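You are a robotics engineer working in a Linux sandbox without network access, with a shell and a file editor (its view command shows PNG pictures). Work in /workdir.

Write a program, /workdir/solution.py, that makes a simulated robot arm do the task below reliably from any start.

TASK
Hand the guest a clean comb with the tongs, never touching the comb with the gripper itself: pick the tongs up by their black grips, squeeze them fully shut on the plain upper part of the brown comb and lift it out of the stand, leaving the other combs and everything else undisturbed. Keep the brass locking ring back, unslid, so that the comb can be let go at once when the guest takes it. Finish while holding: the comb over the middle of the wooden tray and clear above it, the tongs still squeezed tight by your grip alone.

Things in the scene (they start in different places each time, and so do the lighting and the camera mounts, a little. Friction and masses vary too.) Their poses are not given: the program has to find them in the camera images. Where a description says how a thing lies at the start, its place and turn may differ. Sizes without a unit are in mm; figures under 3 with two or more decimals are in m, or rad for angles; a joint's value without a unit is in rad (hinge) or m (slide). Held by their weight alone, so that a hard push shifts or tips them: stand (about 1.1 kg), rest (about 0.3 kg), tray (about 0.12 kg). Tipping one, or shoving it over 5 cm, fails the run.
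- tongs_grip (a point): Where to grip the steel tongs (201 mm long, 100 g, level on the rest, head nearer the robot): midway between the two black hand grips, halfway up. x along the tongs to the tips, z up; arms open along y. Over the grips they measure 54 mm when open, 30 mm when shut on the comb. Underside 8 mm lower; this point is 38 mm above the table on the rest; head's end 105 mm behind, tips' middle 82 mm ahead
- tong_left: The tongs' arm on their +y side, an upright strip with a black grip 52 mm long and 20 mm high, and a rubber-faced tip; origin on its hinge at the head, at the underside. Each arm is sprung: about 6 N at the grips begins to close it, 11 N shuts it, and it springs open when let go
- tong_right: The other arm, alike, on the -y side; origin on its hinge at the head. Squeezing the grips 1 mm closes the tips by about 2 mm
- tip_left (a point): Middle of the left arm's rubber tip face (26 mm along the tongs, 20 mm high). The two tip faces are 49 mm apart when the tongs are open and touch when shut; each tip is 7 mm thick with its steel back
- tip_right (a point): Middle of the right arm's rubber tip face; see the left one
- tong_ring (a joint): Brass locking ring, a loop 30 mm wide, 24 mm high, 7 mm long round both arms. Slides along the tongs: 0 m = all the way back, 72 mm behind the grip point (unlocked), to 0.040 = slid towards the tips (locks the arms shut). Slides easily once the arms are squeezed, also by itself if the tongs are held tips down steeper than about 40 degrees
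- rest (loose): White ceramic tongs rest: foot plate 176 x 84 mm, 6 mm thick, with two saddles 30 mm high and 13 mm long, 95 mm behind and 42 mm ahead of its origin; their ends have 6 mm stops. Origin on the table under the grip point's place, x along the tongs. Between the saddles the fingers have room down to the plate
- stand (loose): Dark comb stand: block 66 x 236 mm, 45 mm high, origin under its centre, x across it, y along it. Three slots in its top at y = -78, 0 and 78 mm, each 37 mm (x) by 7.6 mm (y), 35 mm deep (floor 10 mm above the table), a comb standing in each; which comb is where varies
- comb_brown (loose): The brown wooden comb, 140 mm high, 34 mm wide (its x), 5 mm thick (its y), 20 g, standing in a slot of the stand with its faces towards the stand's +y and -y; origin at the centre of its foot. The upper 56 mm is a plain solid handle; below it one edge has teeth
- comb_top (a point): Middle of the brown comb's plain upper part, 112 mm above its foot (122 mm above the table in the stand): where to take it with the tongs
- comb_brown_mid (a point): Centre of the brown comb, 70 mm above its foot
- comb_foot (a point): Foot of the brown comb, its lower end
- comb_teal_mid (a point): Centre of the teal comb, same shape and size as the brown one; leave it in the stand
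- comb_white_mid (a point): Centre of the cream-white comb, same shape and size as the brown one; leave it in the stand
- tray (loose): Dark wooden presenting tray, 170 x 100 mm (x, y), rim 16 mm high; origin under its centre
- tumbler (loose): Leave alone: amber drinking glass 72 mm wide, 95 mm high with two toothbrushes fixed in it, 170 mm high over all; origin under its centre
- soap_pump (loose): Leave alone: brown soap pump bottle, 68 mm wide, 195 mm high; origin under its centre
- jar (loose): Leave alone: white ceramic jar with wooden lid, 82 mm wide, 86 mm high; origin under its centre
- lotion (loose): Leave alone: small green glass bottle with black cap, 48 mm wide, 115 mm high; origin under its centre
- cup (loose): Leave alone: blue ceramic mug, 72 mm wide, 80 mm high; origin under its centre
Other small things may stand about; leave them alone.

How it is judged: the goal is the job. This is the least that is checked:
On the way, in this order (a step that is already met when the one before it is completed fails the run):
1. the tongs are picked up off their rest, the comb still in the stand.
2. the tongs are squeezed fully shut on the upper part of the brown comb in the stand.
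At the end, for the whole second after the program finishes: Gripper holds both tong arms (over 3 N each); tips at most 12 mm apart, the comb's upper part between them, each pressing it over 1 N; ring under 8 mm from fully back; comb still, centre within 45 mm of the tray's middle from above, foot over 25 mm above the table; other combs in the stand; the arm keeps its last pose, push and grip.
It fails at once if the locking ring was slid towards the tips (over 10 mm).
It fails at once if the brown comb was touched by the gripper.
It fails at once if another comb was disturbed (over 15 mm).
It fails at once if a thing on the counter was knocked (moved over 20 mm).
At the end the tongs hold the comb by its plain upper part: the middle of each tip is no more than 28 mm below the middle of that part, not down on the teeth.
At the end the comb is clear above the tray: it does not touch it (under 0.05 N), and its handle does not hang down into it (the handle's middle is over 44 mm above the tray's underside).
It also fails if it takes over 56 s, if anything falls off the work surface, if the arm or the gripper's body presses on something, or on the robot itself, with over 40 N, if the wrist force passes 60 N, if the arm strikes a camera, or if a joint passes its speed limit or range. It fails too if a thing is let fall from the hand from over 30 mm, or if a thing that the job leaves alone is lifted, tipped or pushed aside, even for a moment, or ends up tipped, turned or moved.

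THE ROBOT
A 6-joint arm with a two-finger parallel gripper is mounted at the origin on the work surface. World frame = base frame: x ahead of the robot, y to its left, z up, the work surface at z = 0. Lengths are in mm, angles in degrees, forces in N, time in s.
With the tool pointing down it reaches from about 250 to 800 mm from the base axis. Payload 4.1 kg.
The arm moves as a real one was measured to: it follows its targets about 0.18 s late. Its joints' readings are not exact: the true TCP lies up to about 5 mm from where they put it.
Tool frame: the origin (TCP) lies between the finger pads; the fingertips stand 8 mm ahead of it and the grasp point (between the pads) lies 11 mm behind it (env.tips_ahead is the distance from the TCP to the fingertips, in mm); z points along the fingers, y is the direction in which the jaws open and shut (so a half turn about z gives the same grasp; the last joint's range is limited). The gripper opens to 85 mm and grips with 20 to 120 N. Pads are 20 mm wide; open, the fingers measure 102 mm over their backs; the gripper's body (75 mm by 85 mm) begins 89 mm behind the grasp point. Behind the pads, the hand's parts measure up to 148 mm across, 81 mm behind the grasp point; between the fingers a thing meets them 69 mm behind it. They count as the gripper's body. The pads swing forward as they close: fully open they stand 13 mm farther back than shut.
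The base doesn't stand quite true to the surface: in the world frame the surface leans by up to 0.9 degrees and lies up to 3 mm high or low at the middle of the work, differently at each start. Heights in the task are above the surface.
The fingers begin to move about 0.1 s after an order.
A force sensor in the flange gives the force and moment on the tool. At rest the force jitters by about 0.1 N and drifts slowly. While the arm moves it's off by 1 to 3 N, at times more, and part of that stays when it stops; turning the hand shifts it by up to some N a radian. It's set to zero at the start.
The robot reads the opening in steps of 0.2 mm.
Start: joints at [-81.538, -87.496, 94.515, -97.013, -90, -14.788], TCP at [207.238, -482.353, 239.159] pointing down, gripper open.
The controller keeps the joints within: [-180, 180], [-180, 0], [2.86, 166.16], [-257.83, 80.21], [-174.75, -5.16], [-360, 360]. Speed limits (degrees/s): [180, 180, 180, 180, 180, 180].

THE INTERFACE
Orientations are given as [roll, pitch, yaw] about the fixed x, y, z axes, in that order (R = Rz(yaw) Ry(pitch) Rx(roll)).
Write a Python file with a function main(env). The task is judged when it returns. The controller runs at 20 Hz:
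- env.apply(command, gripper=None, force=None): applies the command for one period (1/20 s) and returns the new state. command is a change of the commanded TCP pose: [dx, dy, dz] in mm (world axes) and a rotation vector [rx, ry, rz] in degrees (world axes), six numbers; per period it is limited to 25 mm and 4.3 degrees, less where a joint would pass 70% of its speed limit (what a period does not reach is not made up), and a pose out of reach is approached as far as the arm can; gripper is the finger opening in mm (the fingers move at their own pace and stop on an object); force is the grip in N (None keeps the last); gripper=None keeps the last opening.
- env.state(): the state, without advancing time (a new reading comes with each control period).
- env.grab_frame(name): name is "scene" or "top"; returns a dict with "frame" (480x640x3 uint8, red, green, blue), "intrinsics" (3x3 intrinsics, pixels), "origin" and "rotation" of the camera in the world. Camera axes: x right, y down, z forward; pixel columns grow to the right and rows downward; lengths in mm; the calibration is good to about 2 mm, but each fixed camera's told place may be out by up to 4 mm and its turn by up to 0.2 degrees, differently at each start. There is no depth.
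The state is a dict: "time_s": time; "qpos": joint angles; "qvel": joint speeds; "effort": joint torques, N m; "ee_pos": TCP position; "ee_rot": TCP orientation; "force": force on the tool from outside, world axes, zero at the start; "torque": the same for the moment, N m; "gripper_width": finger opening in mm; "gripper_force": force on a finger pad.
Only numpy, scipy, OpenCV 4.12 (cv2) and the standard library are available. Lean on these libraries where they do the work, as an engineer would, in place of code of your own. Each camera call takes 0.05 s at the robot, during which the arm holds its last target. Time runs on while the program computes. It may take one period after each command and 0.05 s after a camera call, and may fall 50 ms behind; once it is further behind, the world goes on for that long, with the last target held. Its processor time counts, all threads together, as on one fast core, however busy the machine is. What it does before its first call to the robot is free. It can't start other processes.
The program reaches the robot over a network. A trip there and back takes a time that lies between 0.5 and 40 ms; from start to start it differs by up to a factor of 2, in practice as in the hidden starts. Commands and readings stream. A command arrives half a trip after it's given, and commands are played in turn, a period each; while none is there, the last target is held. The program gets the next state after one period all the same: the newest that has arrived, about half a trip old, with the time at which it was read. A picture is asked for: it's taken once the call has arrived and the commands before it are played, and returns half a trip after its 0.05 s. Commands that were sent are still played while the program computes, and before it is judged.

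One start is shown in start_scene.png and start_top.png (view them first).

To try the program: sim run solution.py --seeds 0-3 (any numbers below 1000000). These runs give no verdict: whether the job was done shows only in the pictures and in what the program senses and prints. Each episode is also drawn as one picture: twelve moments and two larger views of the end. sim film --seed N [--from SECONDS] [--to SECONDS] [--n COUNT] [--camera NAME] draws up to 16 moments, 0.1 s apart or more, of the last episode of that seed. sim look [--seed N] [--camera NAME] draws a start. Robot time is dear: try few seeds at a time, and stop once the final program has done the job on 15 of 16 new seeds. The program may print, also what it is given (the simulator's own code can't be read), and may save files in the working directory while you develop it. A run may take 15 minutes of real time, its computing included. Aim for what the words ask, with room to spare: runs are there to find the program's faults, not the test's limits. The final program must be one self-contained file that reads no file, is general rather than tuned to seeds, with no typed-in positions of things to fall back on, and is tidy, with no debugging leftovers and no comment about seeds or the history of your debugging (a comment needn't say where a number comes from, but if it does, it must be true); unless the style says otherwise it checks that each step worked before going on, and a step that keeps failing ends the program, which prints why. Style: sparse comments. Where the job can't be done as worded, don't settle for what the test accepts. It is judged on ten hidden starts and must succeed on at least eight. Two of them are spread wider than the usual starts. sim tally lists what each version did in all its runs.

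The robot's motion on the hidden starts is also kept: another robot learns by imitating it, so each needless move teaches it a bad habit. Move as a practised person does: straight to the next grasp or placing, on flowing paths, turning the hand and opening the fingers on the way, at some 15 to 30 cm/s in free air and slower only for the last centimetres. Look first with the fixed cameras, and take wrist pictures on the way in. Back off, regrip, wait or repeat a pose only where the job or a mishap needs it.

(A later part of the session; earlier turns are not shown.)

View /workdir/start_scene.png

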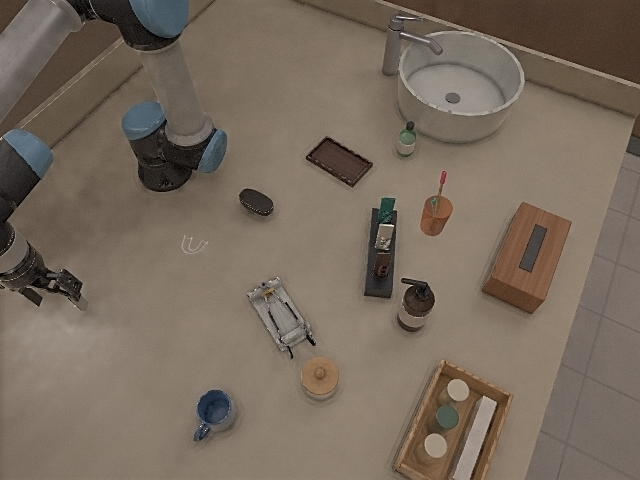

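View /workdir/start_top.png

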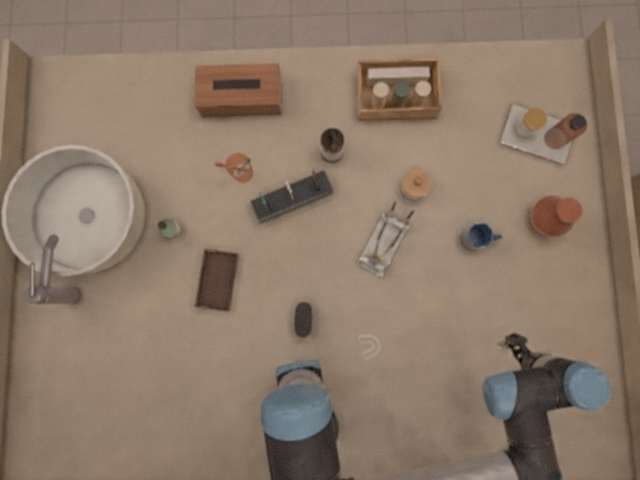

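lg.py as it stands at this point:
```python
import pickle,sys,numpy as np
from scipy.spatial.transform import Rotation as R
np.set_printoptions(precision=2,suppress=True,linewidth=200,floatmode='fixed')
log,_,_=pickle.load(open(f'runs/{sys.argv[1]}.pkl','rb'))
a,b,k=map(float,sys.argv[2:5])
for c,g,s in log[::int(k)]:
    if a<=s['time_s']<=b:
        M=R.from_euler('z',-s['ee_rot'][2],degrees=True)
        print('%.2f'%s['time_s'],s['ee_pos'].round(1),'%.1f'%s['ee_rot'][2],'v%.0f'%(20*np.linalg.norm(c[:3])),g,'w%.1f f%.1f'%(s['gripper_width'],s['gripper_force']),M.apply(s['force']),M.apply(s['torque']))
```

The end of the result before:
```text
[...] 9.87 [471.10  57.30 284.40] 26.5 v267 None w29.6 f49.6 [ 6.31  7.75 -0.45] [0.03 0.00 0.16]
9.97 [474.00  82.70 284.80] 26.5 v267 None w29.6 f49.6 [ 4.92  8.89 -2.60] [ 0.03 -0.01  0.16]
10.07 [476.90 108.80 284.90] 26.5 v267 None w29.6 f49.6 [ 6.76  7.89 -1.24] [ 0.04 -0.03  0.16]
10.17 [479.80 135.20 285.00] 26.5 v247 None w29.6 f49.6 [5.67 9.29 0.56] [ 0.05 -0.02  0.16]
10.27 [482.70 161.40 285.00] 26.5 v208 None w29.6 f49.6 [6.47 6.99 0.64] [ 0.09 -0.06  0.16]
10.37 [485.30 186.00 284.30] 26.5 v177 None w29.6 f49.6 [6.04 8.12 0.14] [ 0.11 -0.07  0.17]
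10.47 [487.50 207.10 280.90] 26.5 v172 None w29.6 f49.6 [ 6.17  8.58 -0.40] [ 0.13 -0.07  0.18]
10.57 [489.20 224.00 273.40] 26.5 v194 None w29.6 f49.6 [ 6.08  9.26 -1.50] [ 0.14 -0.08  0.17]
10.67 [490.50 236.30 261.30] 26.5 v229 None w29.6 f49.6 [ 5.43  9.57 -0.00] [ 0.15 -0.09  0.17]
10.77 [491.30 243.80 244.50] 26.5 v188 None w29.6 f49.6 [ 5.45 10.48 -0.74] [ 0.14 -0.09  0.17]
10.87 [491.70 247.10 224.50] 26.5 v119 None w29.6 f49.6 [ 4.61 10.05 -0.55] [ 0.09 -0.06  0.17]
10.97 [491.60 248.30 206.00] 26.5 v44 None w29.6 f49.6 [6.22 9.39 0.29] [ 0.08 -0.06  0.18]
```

```bash
cd /workdir; cat > solution.py <<'E'
"""Offer the brown comb over the tray with the tongs. Units: mm, degrees, N, s."""
from dataclasses import dataclass

import cv2
import numpy as np
from scipy.interpolate import make_interp_spline
from scipy.spatial.transform import Rotation

cv2.setNumThreads(1)

SLOTS = (-78.0, 0.0, 78.0)
COMB_TOP_Z = 150.0
TIP_REACH = 82.0

# TCP heights; the held tongs lie about 10 mm above the TCP and the comb's foot 102 mm below it.
GRASP_Z, PINCH_Z, OVER_COMBS_Z, OFFER_Z, HIGH_CARRY_Z = 26.0, 112.0, 180.0, 182.0, 300.0

OPEN = 82.0
CARRY_OPENING = 49.0  # the tongs' spring holds them in the fingers, tips still wide apart
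ON_COMB = (28.0, 32.0)  # finger opening with the tongs shut on a comb
LIGHT_GRIP, TIGHT_GRIP = 20.0, 50.0
ATTEMPTS = 3

PERIOD = 0.05
FREE_SPEED, NEAR_SPEED, ACCELERATION = 270.0, 70.0, 700.0
METRIC = np.array([1, 1, 1, 3.5])  # path length per unit of x, y, z and yaw
COLLISION_FORCE = 18.0

CELL = 8.0  # resolution of the coarse search
# Colours relative to the counter's.
WHITE, STEEL, BLACK, BRASS = (1.1, 1.2, 1.35), (0.8, 0.85, 0.95), (0.3, 0.32, 0.36), (1.15, 1.0, 0.7)
SLATE, WOOD, RIM = (0.36, 0.42, 0.5), (0.5, 0.38, 0.38), (0.36, 0.28, 0.28)


class StepFailed(Exception):
    pass


# Shapes

def place(pose, points):
    """World positions of the points of a thing lying at pose (x, y, yaw)."""
    c, s = np.cos(np.radians(pose[2])), np.sin(np.radians(pose[2]))
    return np.asarray(points, float) @ [[c, s, 0], [-s, c, 0], [0, 0, 1]] + [pose[0], pose[1], 0]


def bar(start, end, width, z0, z1):
    """Corners of an upright block between two plan points."""
    a, b = np.array(start, float), np.array(end, float)
    side = np.array([a[1] - b[1], b[0] - a[0]]) * width / 2 / np.linalg.norm(b - a)
    return np.array([[*p, z] for z in (z0, z1) for p in (a - side, b - side, b + side, a + side)])


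def box(x, y, length, width, z0, z1):
    return bar((x - length / 2, y), (x + length / 2, y), width, z0, z1)


def both_arms(start, end, width, z0, z1):
    return [bar((start[0], s * start[1]), (end[0], s * end[1]), width, z0, z1) for s in (1, -1)]


@dataclass
class Model:
    name: str
    height: float  # at which its plan view is searched for
    parts: list  # (colour, convex blocks), each painted over those before it

    def corners(self, pose):
        return place(pose, np.vstack([block for _, blocks in self.parts for block in blocks]))


TONGS = Model("tongs", 30, [
    (WHITE, [box(-26, 0, 176, 84, 0, 6)]),
    (WHITE, [box(x, 0, 13, 84, 6, 30) for x in (-95, 42)]),
    (WHITE, [box(x, 0, 13, 84, 30, 30) for x in (-95, 42)]),
    (STEEL, both_arms((-95, 5), (-26, 21), 3, 30, 46) + both_arms((26, 27), (69, 29), 3, 30, 46)
     + [box(-96, 0, 16, 16, 30, 46)]),
    (BLACK, both_arms((-26, 21), (26, 27.5), 5, 28, 48)),
    (BLACK, both_arms((69, 26.4), (95, 29.6), 6, 28, 48)),
    (BRASS, [box(-72, 0, 7, 30, 26, 50)]),
])
STAND = Model("comb stand", 45, [
    (SLATE, [box(0, 0, 66, 236, 0, 45)]),
    (SLATE, [box(0, 0, 66, 236, 45, 45)]),
    *[(SLATE, [box(0, y, 34, 5, 45, COMB_TOP_Z)]) for y in SLOTS],
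])
TRAY = Model("tray", 16, [
    (RIM, [box(0, 0, 170, 100, 0, 16)]),
    (WOOD, [box(0, 0, 158, 88, 12, 12)]),
])


# Seeing

def features(image):
    """Brightness and two amplified hue channels, which shadows change little."""
    r, g, b = cv2.split(np.log(np.maximum(image, 0.15)))
    return cv2.merge([g, 4 * (b - r), 4 * (g - r)])


def paint(canvas, outline, value):
    cv2.fillConvexPoly(canvas, cv2.convexHull(np.round(outline * 16).astype(np.int32)), value, shift=4)


class View:
    """Averaged frames of a fixed camera, in colours relative to the counter's."""

    def __init__(self, shots):
        self.intrinsics = np.asarray(shots[0]["intrinsics"], float)
        self.origin = np.asarray(shots[0]["origin"], float)
        self.rotation = Rotation.from_euler("xyz", shots[0]["rotation"], degrees=True).as_matrix()
        image = np.mean([shot["frame"] for shot in shots], axis=0, dtype=np.float32)
        self.image = image / np.median(image[120:360:4, 160:480:4], axis=(0, 1))

    def project(self, points):
        q = (points - self.origin) @ self.rotation @ self.intrinsics.T
        return q[..., :2] / q[..., 2:]

    def sample(self, grid):
        """Colours seen at a two-dimensional array of world points."""
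        return cv2.remap(self.image, self.project(grid).astype(np.float32), None,
                         cv2.INTER_LINEAR, borderMode=cv2.BORDER_REPLICATE)


def look(env):
    shots = [[env.grab_frame(name) for _ in range(2)] for name in ("top", "scene")]
    return [View(frames) for frames in shots]


def plan_views(model, fine=5, half=19):
    """Templates of the model seen from above: (yaw, image, cell of the model's origin)."""
    size = 2 * half + 1
    # Half a turn is enough: the tongs' head is nearer the robot and the other things are symmetric.
    for yaw in np.arange(-90, 90, 10.0):
        canvas = np.ones((size * fine, size * fine, 3), np.float32)
        for colour, blocks in model.parts:
            for block in place((0, 0, yaw), blocks):
                paint(canvas, block[:, 1::-1] * fine / CELL + size * fine // 2, colour)
        image = features(cv2.resize(canvas, (size, size), interpolation=cv2.INTER_AREA))
        x, y, w, h = cv2.boundingRect(cv2.dilate(np.uint8(abs(image[..., 0]) > 0.02), np.ones((5, 5))))
        yield yaw, image[y:y + h, x:x + w], (half - y, half - x)


TEMPLATES = {model.name: list(plan_views(model)) for model in (TONGS, STAND, TRAY)}


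def candidates(view, model, count=4):
    """Poses within reach at which the model's plan view matches the picture, best first."""
    xs, ys = np.arange(110, 900, CELL), np.arange(-670, 670, CELL)
    plan = features(view.sample(np.stack(np.meshgrid(xs, ys, [model.height], indexing="ij"), -1)[:, :, 0]))
    templates = TEMPLATES[model.name]
    scores = np.full((len(templates), len(xs), len(ys)), -1.0)
    for score, (_, image, (row, col)) in zip(scores, templates):
        match = cv2.matchTemplate(plan, image, cv2.TM_CCOEFF_NORMED)
        score[row:row + match.shape[0], col:col + match.shape[1]] = match
    for _ in range(count):
        k, i, j = np.unravel_index(scores.argmax(), scores.shape)
        yield np.array([xs[i], ys[j], templates[k][0]])
        scores[:, max(i - 6, 0):i + 7, max(j - 6, 0):j + 7] = -1


def refine(view, model, guess, blur, window, fine):
    """Fit a rendering of the model, with free colours: (pose, share of the detail explained)."""
    corners = view.project(model.corners(guess))
    low = np.maximum(corners.min(0) - 8, 0).astype(int)
    high = np.minimum(corners.max(0) + 8, view.image.shape[1::-1]).astype(int)
    size = high - low
    if size.min() < 20:
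        return guess, 0.0

    def detail(image, sigma):
        return cv2.GaussianBlur(image, (0, 0), sigma) - cv2.blur(image, (window, window))

    target = detail(view.image[low[1]:high[1], low[0]:high[0]], blur).reshape(-1, 3)

    def residual(pose):
        labels = np.zeros(size[::-1] * fine, np.uint8)
        for label, (_, blocks) in enumerate(model.parts, 1):
            for outline in (view.project(place(pose, blocks)) - low + 0.5) * fine - 0.5:
                paint(labels, outline, label)
        covers = [cv2.resize(cv2.inRange(labels, k, k), size, interpolation=cv2.INTER_AREA)
                  for k in range(1, len(model.parts) + 1)]
        basis = np.array([detail(np.float32(c) / 255, np.hypot(blur, 0.7)).ravel() for c in covers])
        colours = np.linalg.lstsq(basis @ basis.T, basis @ target, rcond=None)[0]
        return (target - basis.T @ colours).ravel()

    # Gauss-Newton with wide probes, since the rasterised model changes in steps.
    pose = np.array(guess, float)
    probes = np.diag([1.0, 1.0, 0.8]) * blur
    for _ in range(8):
        error = residual(pose)
        slopes = np.array([residual(pose + d) - residual(pose - d) for d in probes]) / 2
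        step = np.linalg.lstsq(slopes @ slopes.T, -slopes @ error, rcond=None)[0]
        pose += probes @ np.clip(1.3 * step, -3, 3)
        if abs(step).max() < 0.2:
            break
    return pose, 1 - np.sum(error ** 2) / np.sum(target ** 2)


def fit(view, model, guess):
    rough, _ = refine(view, model, guess, blur=1.8, window=19, fine=2)
    return refine(view, model, rough, blur=0.8, window=11, fine=3)


def locate(views, model):
    """Pose (x, y, yaw) of a thing, averaged over both cameras where they agree."""
    top, scene = views
    for guess in candidates(top, model):
        pose, quality = fit(top, model, guess)
        if quality < 0.3:
            continue
        other, other_quality = fit(scene, model, pose)
        if other_quality > 0.25 and np.linalg.norm(other[:2] - pose[:2]) < 22 and abs(other[2] - pose[2]) < 3:
            return 0.55 * pose + 0.45 * other
        if quality > 0.45:
            return pose
    raise StepFailed(f"cannot find the {model.name}")


def brown_slot(views, stand):
    """The slot of the reddest comb, provided that it is not the brightest."""
    colours = np.zeros((len(SLOTS), 3))
    handles = [[(x, y, z) for x in np.linspace(-11, 11, 7) for z in np.linspace(100, 142, 7)] for y in SLOTS]
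    for view in views:
        pose, _ = refine(view, STAND, stand, blur=1.5, window=15, fine=2)
        colours += np.median(view.sample(place(pose, handles)), axis=1)
    brown = (colours[:, 0] / colours[:, 1]).argmax()
    if brown == colours.sum(axis=1).argmax():
        raise StepFailed("cannot tell the combs apart")
    return SLOTS[brown]


def low_way_is_free(top, stand, slot, tray):
    """Whether the hanging comb can go straight to the tray, past the other combs and over bare counter."""
    start = place(stand, [0, slot, 0])[:2]
    line = np.linspace(start, tray[:2], 80)
    others = place(stand, [[0, y, 0] for y in SLOTS if y != slot])[:, :2]
    if np.linalg.norm(line[:, None] - others, axis=2).min() < 60:
        return False
    way = np.zeros(top.image.shape[:2], np.uint8)
    paint(way, top.project(bar(start, tray[:2], 80, 80, 170)), 1)
    for model, pose in ((STAND, stand), (TRAY, tray)):
        known = np.zeros_like(way)
        paint(known, top.project(model.corners(pose)), 1)
        way[cv2.dilate(known, np.ones((9, 9))) > 0] = 0
    seen = features(cv2.blur(top.image, (3, 3)))[way > 0]
    return np.count_nonzero((abs(seen) > [0.7, 0.6, 0.35]).any(axis=1)) < 3


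# Moving

def trajectory(waypoints, radii, slow_start, slow_end):
    """One pose per period along a polyline with rounded corners, slow over the given end lengths."""
    points = np.array(waypoints) * METRIC
    t = np.linspace(0, 1, 20)[:, None]
    path = [points[:1]]
    for corner, after, radius in zip(points[1:], points[2:], radii):
        a, b = (corner + (p - corner) * min(radius / max(np.linalg.norm((p - corner)[:3]), 1e-6), 0.9)
                for p in (path[-1][-1], after))
        path.append((1 - t) ** 2 * a + 2 * t * (1 - t) * corner + t ** 2 * b)
    path = np.vstack([*path, points[-1:]])
    lengths = np.append(0, np.cumsum(np.linalg.norm(np.diff(path, axis=0), axis=1) + 1e-6))
    s, ds = np.linspace(0, lengths[-1], int(lengths[-1] / 2) + 5, retstep=True)
    path = make_interp_spline(lengths, path, k=1)(s)
    bend = np.linalg.norm(np.gradient(np.gradient(path, ds, axis=0), ds, axis=0), axis=1)
    limit = np.minimum(FREE_SPEED, np.sqrt(ACCELERATION / (bend + 1e-9)))
    limit[(s < slow_start) | (s > s[-1] - slow_end)] = NEAR_SPEED
    limit[[0, -1]] = 0
    speed = np.sqrt(np.min(limit ** 2 + 2 * ACCELERATION * abs(s[:, None] - s), axis=1))
    times = np.append(0, np.cumsum(2 * ds / (speed[1:] + speed[:-1])))
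    ticks = np.linspace(0, times[-1], int(times[-1] / PERIOD) + 2)[1:]
    return make_interp_spline(times, path, k=1)(ticks) / METRIC


def at_height(pose, z):
    return np.array([pose[0], pose[1], z, pose[3]])


class Arm:
    """Keeps the hand pointing down; its pose is (x, y, z, yaw)."""

    def __init__(self, env):
        self.env = env
        self.state = env.state()
        self.pose = np.append(self.state["ee_pos"], self.state["ee_rot"][2])

    @property
    def opening(self):
        return self.state["gripper_width"]

    @property
    def grip(self):
        return self.state["gripper_force"]

    def step(self, pose, opening=None, force=None):
        dx, dy, dz, turn = pose - self.pose
        self.state = self.env.apply([dx, dy, dz, 0, 0, turn], gripper=opening, force=force)
        self.pose = np.array(pose)

    def hold(self, periods, opening=None, force=None):
        for _ in range(periods):
            self.step(self.pose, opening, force)

    def follow(self, waypoints, radii, slow_start=0.0, slow_end=0.0, opening=None):
        """Sweep through the waypoints; a sudden force backs the hand off and fails the step."""
        poses = trajectory([self.pose, *waypoints], radii, slow_start, slow_end)
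        offset = np.array(self.state["force"])
        for k, pose in enumerate(poses):
            self.step(pose, opening)
            change = self.state["force"] - offset
            offset += 0.1 * change
            if np.linalg.norm(change) > COLLISION_FORCE:
                for back in poses[max(k - 7, 0):k][::-1]:
                    self.step(back)
                raise StepFailed("the hand met an obstacle")


# The job

class Handover:
    def __init__(self, env):
        self.env = env
        self.retry(self.survey)
        self.arm = Arm(env)
        self.home = self.arm.pose
        self.flip = 0.0  # hand yaw minus tongs yaw

    def run(self):
        self.retry(self.pick_tongs, self.look_for_tongs_again)
        self.retry(self.pinch_comb, self.look_for_comb_again)
        self.offer_comb()

    @staticmethod
    def retry(step, recover=None):
        for attempt in range(1, ATTEMPTS + 1):
            try:
                return step()
            except StepFailed as failure:
                if attempt == ATTEMPTS:
                    raise
                print(f"Trying again: {failure}")
            if recover:
                recover()

    def survey(self):
        views = look(self.env)
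        self.tongs, self.tray = locate(views, TONGS), locate(views, TRAY)
        self.find_comb(views)

    def find_comb(self, views):
        self.stand = locate(views, STAND)
        self.slot = brown_slot(views, self.stand)
        self.carry_low = low_way_is_free(views[0], self.stand, self.slot, self.tray)

    def tips_at(self, point, z, short=0.0):
        """Hand pose that puts the tips at a plan point, or short of it, square to the stand."""
        x, y, _ = place((point[0], point[1], self.stand[2]), [-TIP_REACH - short, 0, 0])
        return np.array([x, y, z, self.stand[2] + self.flip])

    def pick_tongs(self):
        arm = self.arm
        self.flip = 180.0 * round((arm.pose[3] - self.tongs[2]) / 180)
        grasp = np.array([*self.tongs[:2], GRASP_Z, self.tongs[2] + self.flip])
        arm.follow([at_height(grasp, GRASP_Z + 100), grasp], [60], slow_end=15, opening=OPEN)
        arm.hold(1)
        arm.hold(3, CARRY_OPENING, TIGHT_GRIP)
        # Rise as the pads swing forward, so as not to press the tongs into the rest.
        for _ in range(20):
            arm.step(at_height(grasp, GRASP_Z + 1))
            if arm.opening < CARRY_OPENING + 1:
                break
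        arm.hold(1)
        self.check_tongs()

    def check_tongs(self):
        if self.arm.grip < 3 or abs(self.arm.opening - CARRY_OPENING) > 3:
            raise StepFailed("the tongs are not in the hand")

    def look_for_tongs_again(self):
        arm = self.arm
        arm.hold(6, OPEN)
        arm.follow([at_height(arm.pose, self.home[2]), self.home], [60], slow_start=15)
        arm.hold(4)
        self.tongs = locate(look(self.env), TONGS)

    def pinch_comb(self):
        arm = self.arm
        comb = place(self.stand, [0, self.slot, 0])
        route = [self.tips_at(comb, OVER_COMBS_Z, short=55), self.tips_at(comb, PINCH_Z)]
        if arm.pose[2] < OVER_COMBS_Z - 10:
            arm.follow([at_height(arm.pose, OVER_COMBS_Z), *route], [60, 40], slow_start=8, slow_end=25)
        else:
            arm.follow(route, [40], slow_end=25)
        arm.hold(3)
        self.check_tongs()
        self.squeeze()
        self.check_comb()

    def squeeze(self):
        """Shut the tongs, yielding sideways until the comb no longer pries at its slot."""
        arm = self.arm
        along, across = place((0, 0, arm.pose[3]), np.eye(3)[:2])
        readings = []
        for _ in range(3):
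            arm.hold(1, 0, LIGHT_GRIP)
            readings.append(arm.state["torque"] @ along)
        free, start = np.mean(readings), arm.pose
        for force in (LIGHT_GRIP, TIGHT_GRIP):
            calm = 0
            for _ in range(30):
                twist = arm.state["torque"] @ along - free
                yielding = abs(twist) > 0.08 and np.linalg.norm(arm.pose - start) < 14
                shift = np.clip(3 * twist, -0.6, 0.6) if yielding else 0.0
                arm.step(arm.pose + np.append(across * shift, 0), 0, force)
                calm = calm + 1 if arm.grip > 0.75 * force and not yielding else 0
                if calm >= 2:
                    break

    def check_comb(self):
        if not ON_COMB[0] < self.arm.opening < ON_COMB[1] or self.arm.grip < 0.6 * TIGHT_GRIP:
            raise StepFailed(f"the tongs are not shut on the comb (opening {self.arm.opening:.1f} mm)")

    def look_for_comb_again(self):
        arm = self.arm
        arm.hold(6, CARRY_OPENING)
        self.check_tongs()
        aside = np.array([*self.tongs[:2], OVER_COMBS_Z, arm.pose[3]])
        arm.follow([at_height(arm.pose, OVER_COMBS_Z + 10), aside], [25], slow_start=30)
        arm.hold(4)
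        self.find_comb(look(self.env))

    def offer_comb(self):
        arm = self.arm
        offer = self.tips_at(self.tray, OFFER_Z)
        if self.carry_low:
            arm.follow([at_height(arm.pose, OFFER_Z + 15), offer], [35], slow_start=35)
        else:
            arm.follow([at_height(arm.pose, HIGH_CARRY_Z), at_height(offer, HIGH_CARRY_Z), offer],
                       [80, 80], slow_start=35)
        arm.hold(6)
        self.check_comb()
        if np.linalg.norm(arm.state["ee_pos"] - offer[:3]) > 10:
            raise StepFailed("the hand did not reach the tray")


def main(env):
    try:
        Handover(env).run()
    except StepFailed as failure:
        print(f"Stopped: {failure}")
    else:
        print("Holding the brown comb over the tray")
E
cat > t3.py <<'E'
import pickle,glob
from solution import *
np.set_printoptions(precision=2,suppress=True)
for f in sorted(glob.glob('data/s*.pkl')):
    s,fr=pickle.load(open(f,'rb')); V=[View(fr[n][:2]) for n in ('top','scene')]
    st,tr=locate(V,STAND),locate(V,TRAY); print(f,brown_slot(V,st),[low_way_is_free(V[0],st,y,tr) for y in SLOTS])
E
python3 t3.py
cat > devhook.py <<'E'

_run=Handover.run
def _r(self):
    print(np.round(self.tongs,1),np.round(self.stand,1),self.slot,np.round(self.tray,1),self.carry_low); _run(self)
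Handover.run=_r
_sq=Handover.squeeze
def _s(self):
    p=self.arm.pose;t=self.arm.state['time_s']; _sq(self); print('squeeze at %.2f took %.2f shift %.1f w %.1f f %.1f'%(t,self.arm.state['time_s']-t,np.linalg.norm(self.arm.pose-p),self.arm.opening,self.arm.grip))
Handover.squeeze=_s
E
# fault test: first attempt deliberately stops short of the comb (measures the empty opening, exercises the retry)
cat > fault.py <<'E'

_fc=Handover.find_comb; _n=[0]
def _f(self,views):
    _fc(self,views); _n[0]+=1
    if _n[0]==1: self.stand[:2]=place(self.stand,[-45,0,0])[:2]
Handover.find_comb=_f
E
cat solution.py devhook.py fault.py devtail.py > dev.py; sim run dev.py --seeds 1; python3 lg.py 278c72 0 30 1 | awk '$0!~/ None /||$0~/ v[0-9] /||$0~/ v1[0-9] /' 
```

```text
data/s0.pkl 0.0 [False, False, np.True_]
data/s1.pkl -78.0 [False, False, np.True_]
data/s2.pkl 0.0 [False, False, np.True_]
data/s3.pkl -78.0 [False, False, np.True_]
data/s4.pkl 78.0 [False, False, np.True_]
data/s5.pkl 78.0 [False, False, np.True_]
seed 1: ran (19.41 s, 0.97 s of it while the program computed)
  peaks (forces smoothed over 0.04 s; joint_speed as a share of its limit): {'wrist_N': 6.62, 'joint_speed': 0.2}
  printed:
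    [ 547.2 -303.   -25.1] [461.2  74.2  26.5] -78.0 [564.8 285.5 -13. ] False
    squeeze at 6.97 took 0.45 shift 0.0 w 26.8 f 55.5
    Trying again: the tongs are not shut on the comb (opening 26.8 mm)
    squeeze at 13.26 took 1.40 shift 5.5 w 29.2 f 55.4
    Holding the brown comb over the tray
    /workdir/runs/278c72.pkl
seed 1 drawn, picture: /workdir/pics/film_9_1.png
1 run
0.87 [ 207.20 -482.40  239.20] -66.7 v24 82.0 w85.5 f0.0 [0.08 0.06 0.15] [0.00 0.01 0.00]
0.92 [ 207.30 -482.30  239.20] -66.7 v41 82.0 w85.5 f0.0 [ 0.16 -0.15  0.05] [-0.00 -0.01  0.00]
0.97 [ 207.40 -482.30  239.10] -66.7 v80 82.0 w84.9 f0.0 [-0.12 -0.16 -0.02] [-0.03 -0.02 -0.00]
1.02 [ 208.00 -482.00  238.90] -66.7 v113 82.0 w82.1 f0.0 [ 0.21 -0.57  0.57] [-0.06 -0.01 -0.01]
1.07 [ 209.20 -481.40  238.50] -66.5 v145 82.0 w82.0 f0.0 [ 0.07 -1.24  0.35] [-0.08 -0.01 -0.00]
1.12 [ 211.40 -480.20  237.80] -66.2 v177 82.0 w82.0 f0.0 [ 0.01 -1.17 -0.10] [-0.09  0.00 -0.01]
1.17 [ 214.70 -478.50  236.70] -65.8 v209 82.0 w82.0 f0.0 [-0.27 -1.80 -0.63] [-0.10 -0.01 -0.01]
1.22 [ 219.20 -476.20  235.10] -65.3 v241 82.0 w82.0 f0.0 [-0.31 -0.91  0.45] [-0.11 -0.01  0.01]
1.27 [ 225.00 -473.20  233.20] -64.6 v251 82.0 w82.0 f0.0 [-0.53 -0.26  0.85] [-0.12 -0.01 -0.01]
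1.32 [ 232.20 -469.50  230.90] -63.7 v251 82.0 w82.0 f0.0 [-0.03 -0.67  1.86] [-0.09 -0.00 -0.00]
1.37 [ 240.50 -465.20  228.10] -62.7 v251 82.0 w82.0 f0.0 [-0.49  0.81  1.74] [-0.07  0.00 -0.00]
1.42 [ 249.80 -460.40  225.10] -61.6 v251 82.0 w82.0 f0.0 [ 0.20  0.98 -0.05] [-0.04  0.01  0.02]
1.47 [ 259.60 -455.40  221.80] -60.4 v251 82.0 w82.0 f0.0 [-0.99  1.53 -1.09] [-0.04  0.00  0.01]
1.52 [ 269.70 -450.10  218.50] -59.1 v251 82.0 w82.0 f0.0 [0.52 0.25 0.65] [-0.00  0.00  0.01]
1.57 [ 280.10 -444.60  215.00] -57.9 v251 82.0 w82.0 f0.0 [-1.18  0.94 -0.65] [-0.01  0.01  0.02]
1.62 [ 290.50 -439.10  211.50] -56.6 v251 82.0 w82.0 f0.0 [-2.97  1.18 -1.35] [-0.00  0.01  0.02]
1.67 [ 301.10 -433.60  208.00] -55.3 v251 82.0 w82.0 f0.0 [-2.70  0.60 -0.12] [0.00 0.00 0.02]
1.72 [ 311.70 -428.10  204.60] -54.0 v251 82.0 w82.0 f0.0 [-0.54  0.22 -0.28] [0.01 0.00 0.01]
1.77 [ 322.30 -422.40  201.00] -52.7 v251 82.0 w82.0 f0.0 [-1.83  0.93  0.33] [0.03 0.00 0.03]
1.82 [ 332.90 -416.80  197.40] -51.4 v251 82.0 w82.0 f0.0 [-1.27  2.62  1.11] [-0.00 -0.00  0.01]
1.87 [ 343.60 -411.20  193.90] -50.1 v251 82.0 w82.0 f0.0 [-1.09  1.85  3.68] [0.01 0.00 0.03]
1.92 [ 354.20 -405.60  190.40] -48.8 v251 82.0 w82.0 f0.0 [-0.38  2.25  1.39] [ 0.01 -0.02  0.03]
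1.97 [ 364.80 -400.00  186.80] -47.5 v251 82.0 w82.0 f0.0 [-1.95  3.32  0.74] [0.02 0.00 0.04]
2.02 [ 375.50 -394.40  183.30] -46.1 v251 82.0 w82.0 f0.0 [-0.81  2.06 -0.64] [0.03 0.01 0.04]
2.07 [ 386.10 -388.80  179.80] -44.8 v251 82.0 w82.0 f0.0 [-0.89  2.46 -0.09] [ 0.01 -0.00  0.03]
2.12 [ 396.80 -383.10  176.20] -43.5 v251 82.0 w82.0 f0.0 [-1.21  2.69 -0.46] [ 0.01 -0.00  0.04]
2.17 [ 407.40 -377.50  172.70] -42.2 v251 82.0 w82.0 f0.0 [-0.21  4.33 -1.11] [0.02 0.00 0.04]
2.22 [ 418.10 -371.90  169.20] -40.9 v251 82.0 w82.0 f0.0 [ 0.64  4.09 -1.11] [ 0.01 -0.00  0.04]
2.27 [ 428.70 -366.30  165.60] -39.6 v251 82.0 w82.0 f0.0 [0.82 4.04 1.11] [ 0.01 -0.01  0.04]
2.32 [ 439.40 -360.70  162.10] -38.3 v251 82.0 w82.0 f0.0 [0.53 4.68 0.90] [ 0.02 -0.00  0.05]
2.37 [ 450.00 -355.10  158.60] -37.0 v250 82.0 w82.0 f0.0 [0.16 4.55 0.72] [ 0.03 -0.00  0.06]
2.42 [ 460.70 -349.40  155.00] -35.7 v228 82.0 w82.0 f0.0 [0.71 2.64 1.28] [ 0.01 -0.02  0.05]
2.47 [ 471.30 -343.80  151.50] -34.4 v210 82.0 w82.0 f0.0 [0.55 3.27 0.01] [ 0.05 -0.01  0.08]
2.52 [ 481.80 -338.30  147.90] -33.1 v199 82.0 w82.0 f0.0 [-0.43  4.48  2.16] [ 0.05 -0.03  0.06]
2.57 [ 491.80 -333.00  144.20] -31.9 v202 82.0 w82.0 f0.0 [ 0.15  5.07 -1.00] [ 0.07 -0.03  0.06]
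2.62 [ 501.10 -328.00  140.10] -30.7 v193 82.0 w82.0 f0.0 [1.03 5.65 2.43] [ 0.08 -0.03  0.07]
2.67 [ 509.70 -323.50  135.40] -29.7 v193 82.0 w82.0 f0.0 [0.28 5.07 2.29] [ 0.08 -0.03  0.06]
2.72 [ 517.50 -319.30  130.00] -28.7 v200 82.0 w82.0 f0.0 [1.34 4.26 1.25] [ 0.10 -0.04  0.09]
2.77 [ 524.40 -315.60  123.80] -27.9 v201 82.0 w82.0 f0.0 [-0.40  4.88  1.66] [ 0.09 -0.04  0.07]
2.82 [ 530.40 -312.50  116.80] -27.2 v220 82.0 w82.0 f0.0 [0.24 4.42 2.16] [ 0.11 -0.06  0.08]
2.87 [ 535.30 -309.80  108.90] -26.6 v222 82.0 w82.0 f0.0 [0.43 6.48 0.63] [ 0.09 -0.05  0.07]
2.92 [ 539.40 -307.70  100.20] -26.1 v189 82.0 w82.0 f0.0 [0.37 4.53 0.55] [ 0.09 -0.06  0.08]
2.97 [ 542.40 -306.10   90.70] -25.7 v154 82.0 w82.0 f0.0 [-0.21  5.13  0.93] [ 0.09 -0.07  0.08]
3.02 [ 544.40 -305.00   80.80] -25.5 v120 82.0 w82.0 f0.0 [ 1.10  5.51 -0.03] [ 0.10 -0.06  0.08]
3.07 [ 545.60 -304.20   71.20] -25.3 v86 82.0 w82.0 f0.0 [ 0.01  4.94 -0.22] [ 0.06 -0.05  0.09]
3.12 [ 546.30 -303.80   62.40] -25.2 v69 82.0 w82.0 f0.0 [1.85 5.42 0.10] [ 0.06 -0.04  0.10]
3.17 [ 546.60 -303.40   54.90] -25.2 v69 82.0 w82.0 f0.0 [ 0.52  5.30 -0.03] [ 0.04 -0.03  0.08]
3.22 [ 546.80 -303.30   48.60] -25.1 v68 82.0 w82.0 f0.0 [ 1.17  5.98 -0.58] [ 0.05 -0.03  0.10]
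3.27 [ 547.00 -303.20   43.40] -25.1 v43 82.0 w82.0 f0.0 [ 0.59  5.57 -0.55] [ 0.05 -0.02  0.09]
3.32 [ 547.10 -303.10   39.00] -25.1 v26 82.0 w82.0 f0.0 [ 0.14  5.27 -0.13] [ 0.03 -0.02  0.08]
3.37 [ 547.10 -303.10   35.10] -25.1 v0 None w82.0 f0.0 [-0.08  5.10 -0.27] [ 0.03 -0.03  0.08]
3.42 [ 547.10 -303.00   31.90] -25.1 v0 49.0 w82.0 f0.0 [1.20 6.03 0.74] [ 0.04 -0.01  0.09]
3.47 [ 547.10 -303.00   29.60] -25.1 v0 49.0 w82.0 f0.0 [0.72 5.42 0.36] [ 0.02 -0.03  0.08]
3.52 [ 547.10 -303.00   28.10] -25.1 v0 49.0 w81.4 f0.0 [ 0.15  5.42 -0.11] [ 0.04 -0.03  0.11]
3.62 [ 547.10 -303.00   26.70] -25.1 v0 None w67.4 f0.0 [ 1.11  5.94 -0.53] [ 0.04 -0.03  0.10]
3.67 [ 547.10 -303.00   26.60] -25.1 v0 None w59.9 f0.8 [0.46 5.91 0.79] [-0.22  0.01  0.09]
3.72 [ 547.20 -303.00   26.70] -25.1 v0 None w52.4 f8.3 [-0.98  4.81 11.24] [-0.08  0.22  0.09]
3.77 [ 547.60 -303.30   27.30] -25.1 v0 None w49.2 f6.9 [0.86 6.45 4.12] [ 0.25 -0.13  0.09]
3.82 [ 547.50 -303.20   27.40] -25.1 v0 None w49.1 f6.7 [1.89 6.26 3.38] [ 0.17 -0.28  0.09]
6.87 [417.90 -34.60 118.50] 26.5 v0 None w49.1 f6.3 [ 6.73  9.19 -1.02] [ 0.05 -0.07  0.18]
6.92 [419.40 -33.80 116.30] 26.5 v0 None w49.1 f6.3 [ 5.34  9.66 -1.33] [ 0.04 -0.09  0.18]
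6.97 [420.50 -33.20 114.60] 26.5 v0 None w49.1 f6.3 [ 5.85  9.30 -0.11] [ 0.04 -0.09  0.17]
7.02 [421.30 -32.80 113.50] 26.5 v0 0 w49.1 f6.3 [ 6.07  8.53 -0.56] [ 0.04 -0.08  0.17]
7.07 [421.80 -32.50 112.90] 26.5 v0 0 w49.1 f6.3 [ 5.94  8.29 -0.74] [ 0.05 -0.07  0.16]
7.12 [422.10 -32.40 112.50] 26.5 v0 0 w48.7 f6.1 [ 5.48  9.22 -0.23] [ 0.05 -0.06  0.16]
7.17 [422.30 -32.30 112.30] 26.5 v0 0 w42.0 f8.6 [ 5.52  8.74 -0.80] [ 0.03 -0.07  0.16]
7.22 [422.40 -32.30 112.10] 26.5 v0 0 w34.7 f11.4 [ 5.72  8.98 -0.64] [ 0.03 -0.05  0.17]
7.27 [422.40 -32.20 112.00] 26.5 v0 0 w28.8 f23.7 [ 5.35  8.56 -0.65] [ 0.06 -0.03  0.16]
7.32 [422.50 -32.20 112.00] 26.5 v0 0 w28.8 f23.7 [ 5.27  8.53 -0.26] [ 0.05 -0.04  0.17]
7.37 [422.50 -32.20 112.00] 26.5 v0 0 w27.0 f48.7 [ 5.27  8.70 -0.45] [ 0.04 -0.06  0.17]
7.42 [422.50 -32.20 112.00] 26.5 v0 0 w26.8 f55.5 [ 5.06  8.65 -0.60] [ 0.05 -0.04  0.17]
7.47 [422.50 -32.20 111.90] 26.5 v0 49.0 w26.8 f55.5 [ 5.30  8.54 -0.20] [ 0.04 -0.04  0.17]
7.52 [422.50 -32.20 111.90] 26.5 v0 49.0 w26.8 f55.5 [ 5.13  8.74 -0.36] [ 0.04 -0.05  0.17]
7.57 [422.50 -32.20 111.90] 26.5 v0 49.0 w27.4 f46.2 [ 4.99  8.89 -0.46] [ 0.04 -0.03  0.17]
7.62 [422.50 -32.20 111.90] 26.5 v0 49.0 w34.1 f11.3 [ 5.11  9.02 -0.54] [ 0.03 -0.04  0.16]
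7.67 [422.50 -32.20 111.90] 26.5 v0 49.0 w41.6 f8.9 [ 5.16  8.71 -0.39] [ 0.07 -0.04  0.17]
7.72 [422.50 -32.20 111.90] 26.5 v0 49.0 w48.3 f6.4 [ 5.38  8.77 -0.04] [ 0.05 -0.06  0.17]
9.97 [ 541.80 -291.00  180.40] 26.5 v0 None w49.1 f6.3 [ 5.35  8.58 -2.13] [-0.09 -0.02  0.17]
10.02 [ 543.70 -295.30  180.20] 26.5 v0 None w49.1 f6.3 [ 6.22  9.08 -1.31] [-0.08 -0.03  0.18]
10.07 [ 545.00 -298.30  180.00] 26.5 v0 None w49.1 f6.3 [ 6.57  8.47 -0.95] [-0.06 -0.04  0.18]
10.12 [ 545.80 -300.20  180.00] 26.5 v0 None w49.1 f6.3 [ 5.91  8.54 -0.59] [-0.03 -0.03  0.19]
13.16 [458.10 -14.50 118.40] 26.5 v0 None w49.1 f6.3 [ 5.06  9.27 -0.45] [ 0.05 -0.07  0.16]
13.21 [459.70 -13.70 116.20] 26.5 v0 None w49.1 f6.3 [5.97 9.01 0.31] [ 0.05 -0.09  0.17]
13.26 [460.80 -13.10 114.60] 26.5 v0 None w49.1 f6.3 [ 6.63  9.36 -1.05] [ 0.04 -0.09  0.17]
13.31 [461.50 -12.70 113.50] 26.5 v0 0 w49.1 f6.3 [ 6.54  9.13 -0.68] [ 0.04 -0.07  0.17]
13.36 [462.00 -12.40 112.90] 26.5 v0 0 w49.1 f6.3 [ 6.04  8.75 -0.44] [ 0.04 -0.06  0.17]
13.41 [462.30 -12.30 112.50] 26.5 v0 0 w48.5 f6.1 [ 5.68  8.54 -0.55] [ 0.06 -0.08  0.17]
13.46 [462.50 -12.20 112.20] 26.5 v0 0 w42.0 f8.6 [ 6.06  8.67 -0.31] [ 0.03 -0.06  0.16]
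13.51 [462.60 -12.10 112.10] 26.5 v0 0 w34.7 f11.4 [5.87 9.09 0.00] [ 0.05 -0.07  0.16]
13.56 [462.70 -12.20 112.10] 26.5 v0 0 w31.5 f21.6 [ 5.87  7.94 -0.04] [-0.33 -0.04  0.08]
13.61 [462.80 -12.20 112.00] 26.5 v12 0 w31.5 f21.4 [ 5.88  7.70 -0.22] [-0.34 -0.01  0.07]
13.66 [462.80 -12.20 112.00] 26.5 v12 0 w31.5 f21.4 [ 5.68  7.98 -0.14] [-0.33  0.00  0.06]
13.71 [462.90 -12.40 112.00] 26.5 v12 0 w31.5 f21.3 [ 5.55  7.98 -0.33] [-0.33  0.00  0.07]
13.76 [463.00 -12.60 112.00] 26.5 v12 0 w31.5 f21.1 [ 5.67  8.16 -0.11] [-0.29  0.02  0.08]
13.81 [463.20 -12.90 112.00] 26.5 v12 0 w31.5 f20.7 [ 5.87  7.85 -0.68] [-0.27 -0.00  0.08]
13.86 [463.40 -13.30 112.00] 26.5 v12 0 w31.5 f20.2 [ 6.01  8.57 -1.00] [-0.26 -0.01  0.10]
13.91 [463.60 -13.70 112.00] 26.5 v12 0 w31.5 f19.7 [ 5.79  8.30 -0.74] [-0.23 -0.01  0.11]
13.96 [463.80 -14.20 112.00] 26.5 v12 0 w31.5 f19.7 [ 5.60  9.01 -0.67] [-0.22 -0.02  0.10]
14.01 [464.10 -14.70 112.00] 26.5 v12 0 w31.5 f19.7 [ 5.87  8.37 -0.72] [-0.19 -0.02  0.10]
14.06 [464.40 -15.20 112.00] 26.5 v12 0 w31.5 f19.7 [ 5.93  8.66 -0.67] [-0.18 -0.04  0.12]
14.11 [464.60 -15.80 112.00] 26.5 v12 0 w31.3 f19.7 [ 5.76  8.67 -0.26] [-0.12 -0.03  0.13]
14.16 [464.90 -16.30 112.00] 26.5 v10 0 w31.3 f19.8 [6.06 9.40 0.09] [-0.00 -0.03  0.18]
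14.21 [465.10 -16.80 112.00] 26.5 v0 0 w31.3 f19.8 [5.87 9.44 0.05] [ 0.09 -0.02  0.18]
14.26 [465.40 -17.30 112.00] 26.5 v0 0 w31.3 f19.8 [ 5.65  9.12 -0.00] [ 0.10 -0.07  0.19]
14.31 [465.60 -17.70 112.00] 26.5 v0 0 w29.6 f44.5 [5.77 9.59 0.54] [ 0.14 -0.03  0.23]
14.36 [465.80 -18.00 112.00] 26.5 v6 0 w29.2 f55.5 [5.36 9.77 0.69] [ 0.17 -0.10  0.21]
14.41 [465.90 -18.10 112.00] 26.5 v7 0 w29.2 f55.5 [5.55 9.91 0.19] [ 0.15 -0.11  0.20]
14.46 [465.90 -18.20 112.00] 26.5 v6 0 w29.2 f55.5 [ 5.57  9.85 -0.01] [ 0.17 -0.11  0.20]
14.51 [465.90 -18.10 112.00] 26.5 v7 0 w29.2 f55.4 [5.82 9.96 0.09] [ 0.14 -0.11  0.19]
14.56 [465.80 -18.00 112.00] 26.5 v5 0 w29.2 f55.4 [5.76 9.84 0.07] [ 0.11 -0.11  0.20]
14.61 [465.70 -17.80 112.00] 26.5 v0 0 w29.2 f55.4 [5.72 9.55 0.22] [ 0.04 -0.11  0.17]
14.66 [465.60 -17.60 112.00] 26.5 v0 0 w29.2 f55.4 [ 5.86  9.24 -0.05] [-0.03 -0.12  0.16]
17.66 [491.40 248.70 194.50] 26.5 v0 None w29.2 f55.3 [ 5.22  9.37 -1.93] [ 0.05 -0.01  0.16]
17.71 [491.30 248.80 189.90] 26.5 v0 None w29.2 f55.3 [ 6.93  9.76 -2.20] [ 0.07 -0.04  0.17]
17.76 [491.30 248.80 186.80] 26.5 v0 None w29.2 f55.3 [ 6.01  9.36 -1.22] [ 0.06 -0.05  0.18]
17.81 [491.30 248.90 184.80] 26.5 v0 None w29.2 f55.3 [ 5.96  9.11 -0.77] [ 0.06 -0.06  0.18]
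17.86 [491.30 248.90 183.60] 26.5 v0 None w29.2 f55.3 [ 6.87  8.96 -0.39] [ 0.05 -0.05  0.17]
17.91 [491.30 248.90 182.90] 26.5 v0 None w29.2 f55.3 [ 6.25  9.00 -0.72] [ 0.05 -0.04  0.17]
```

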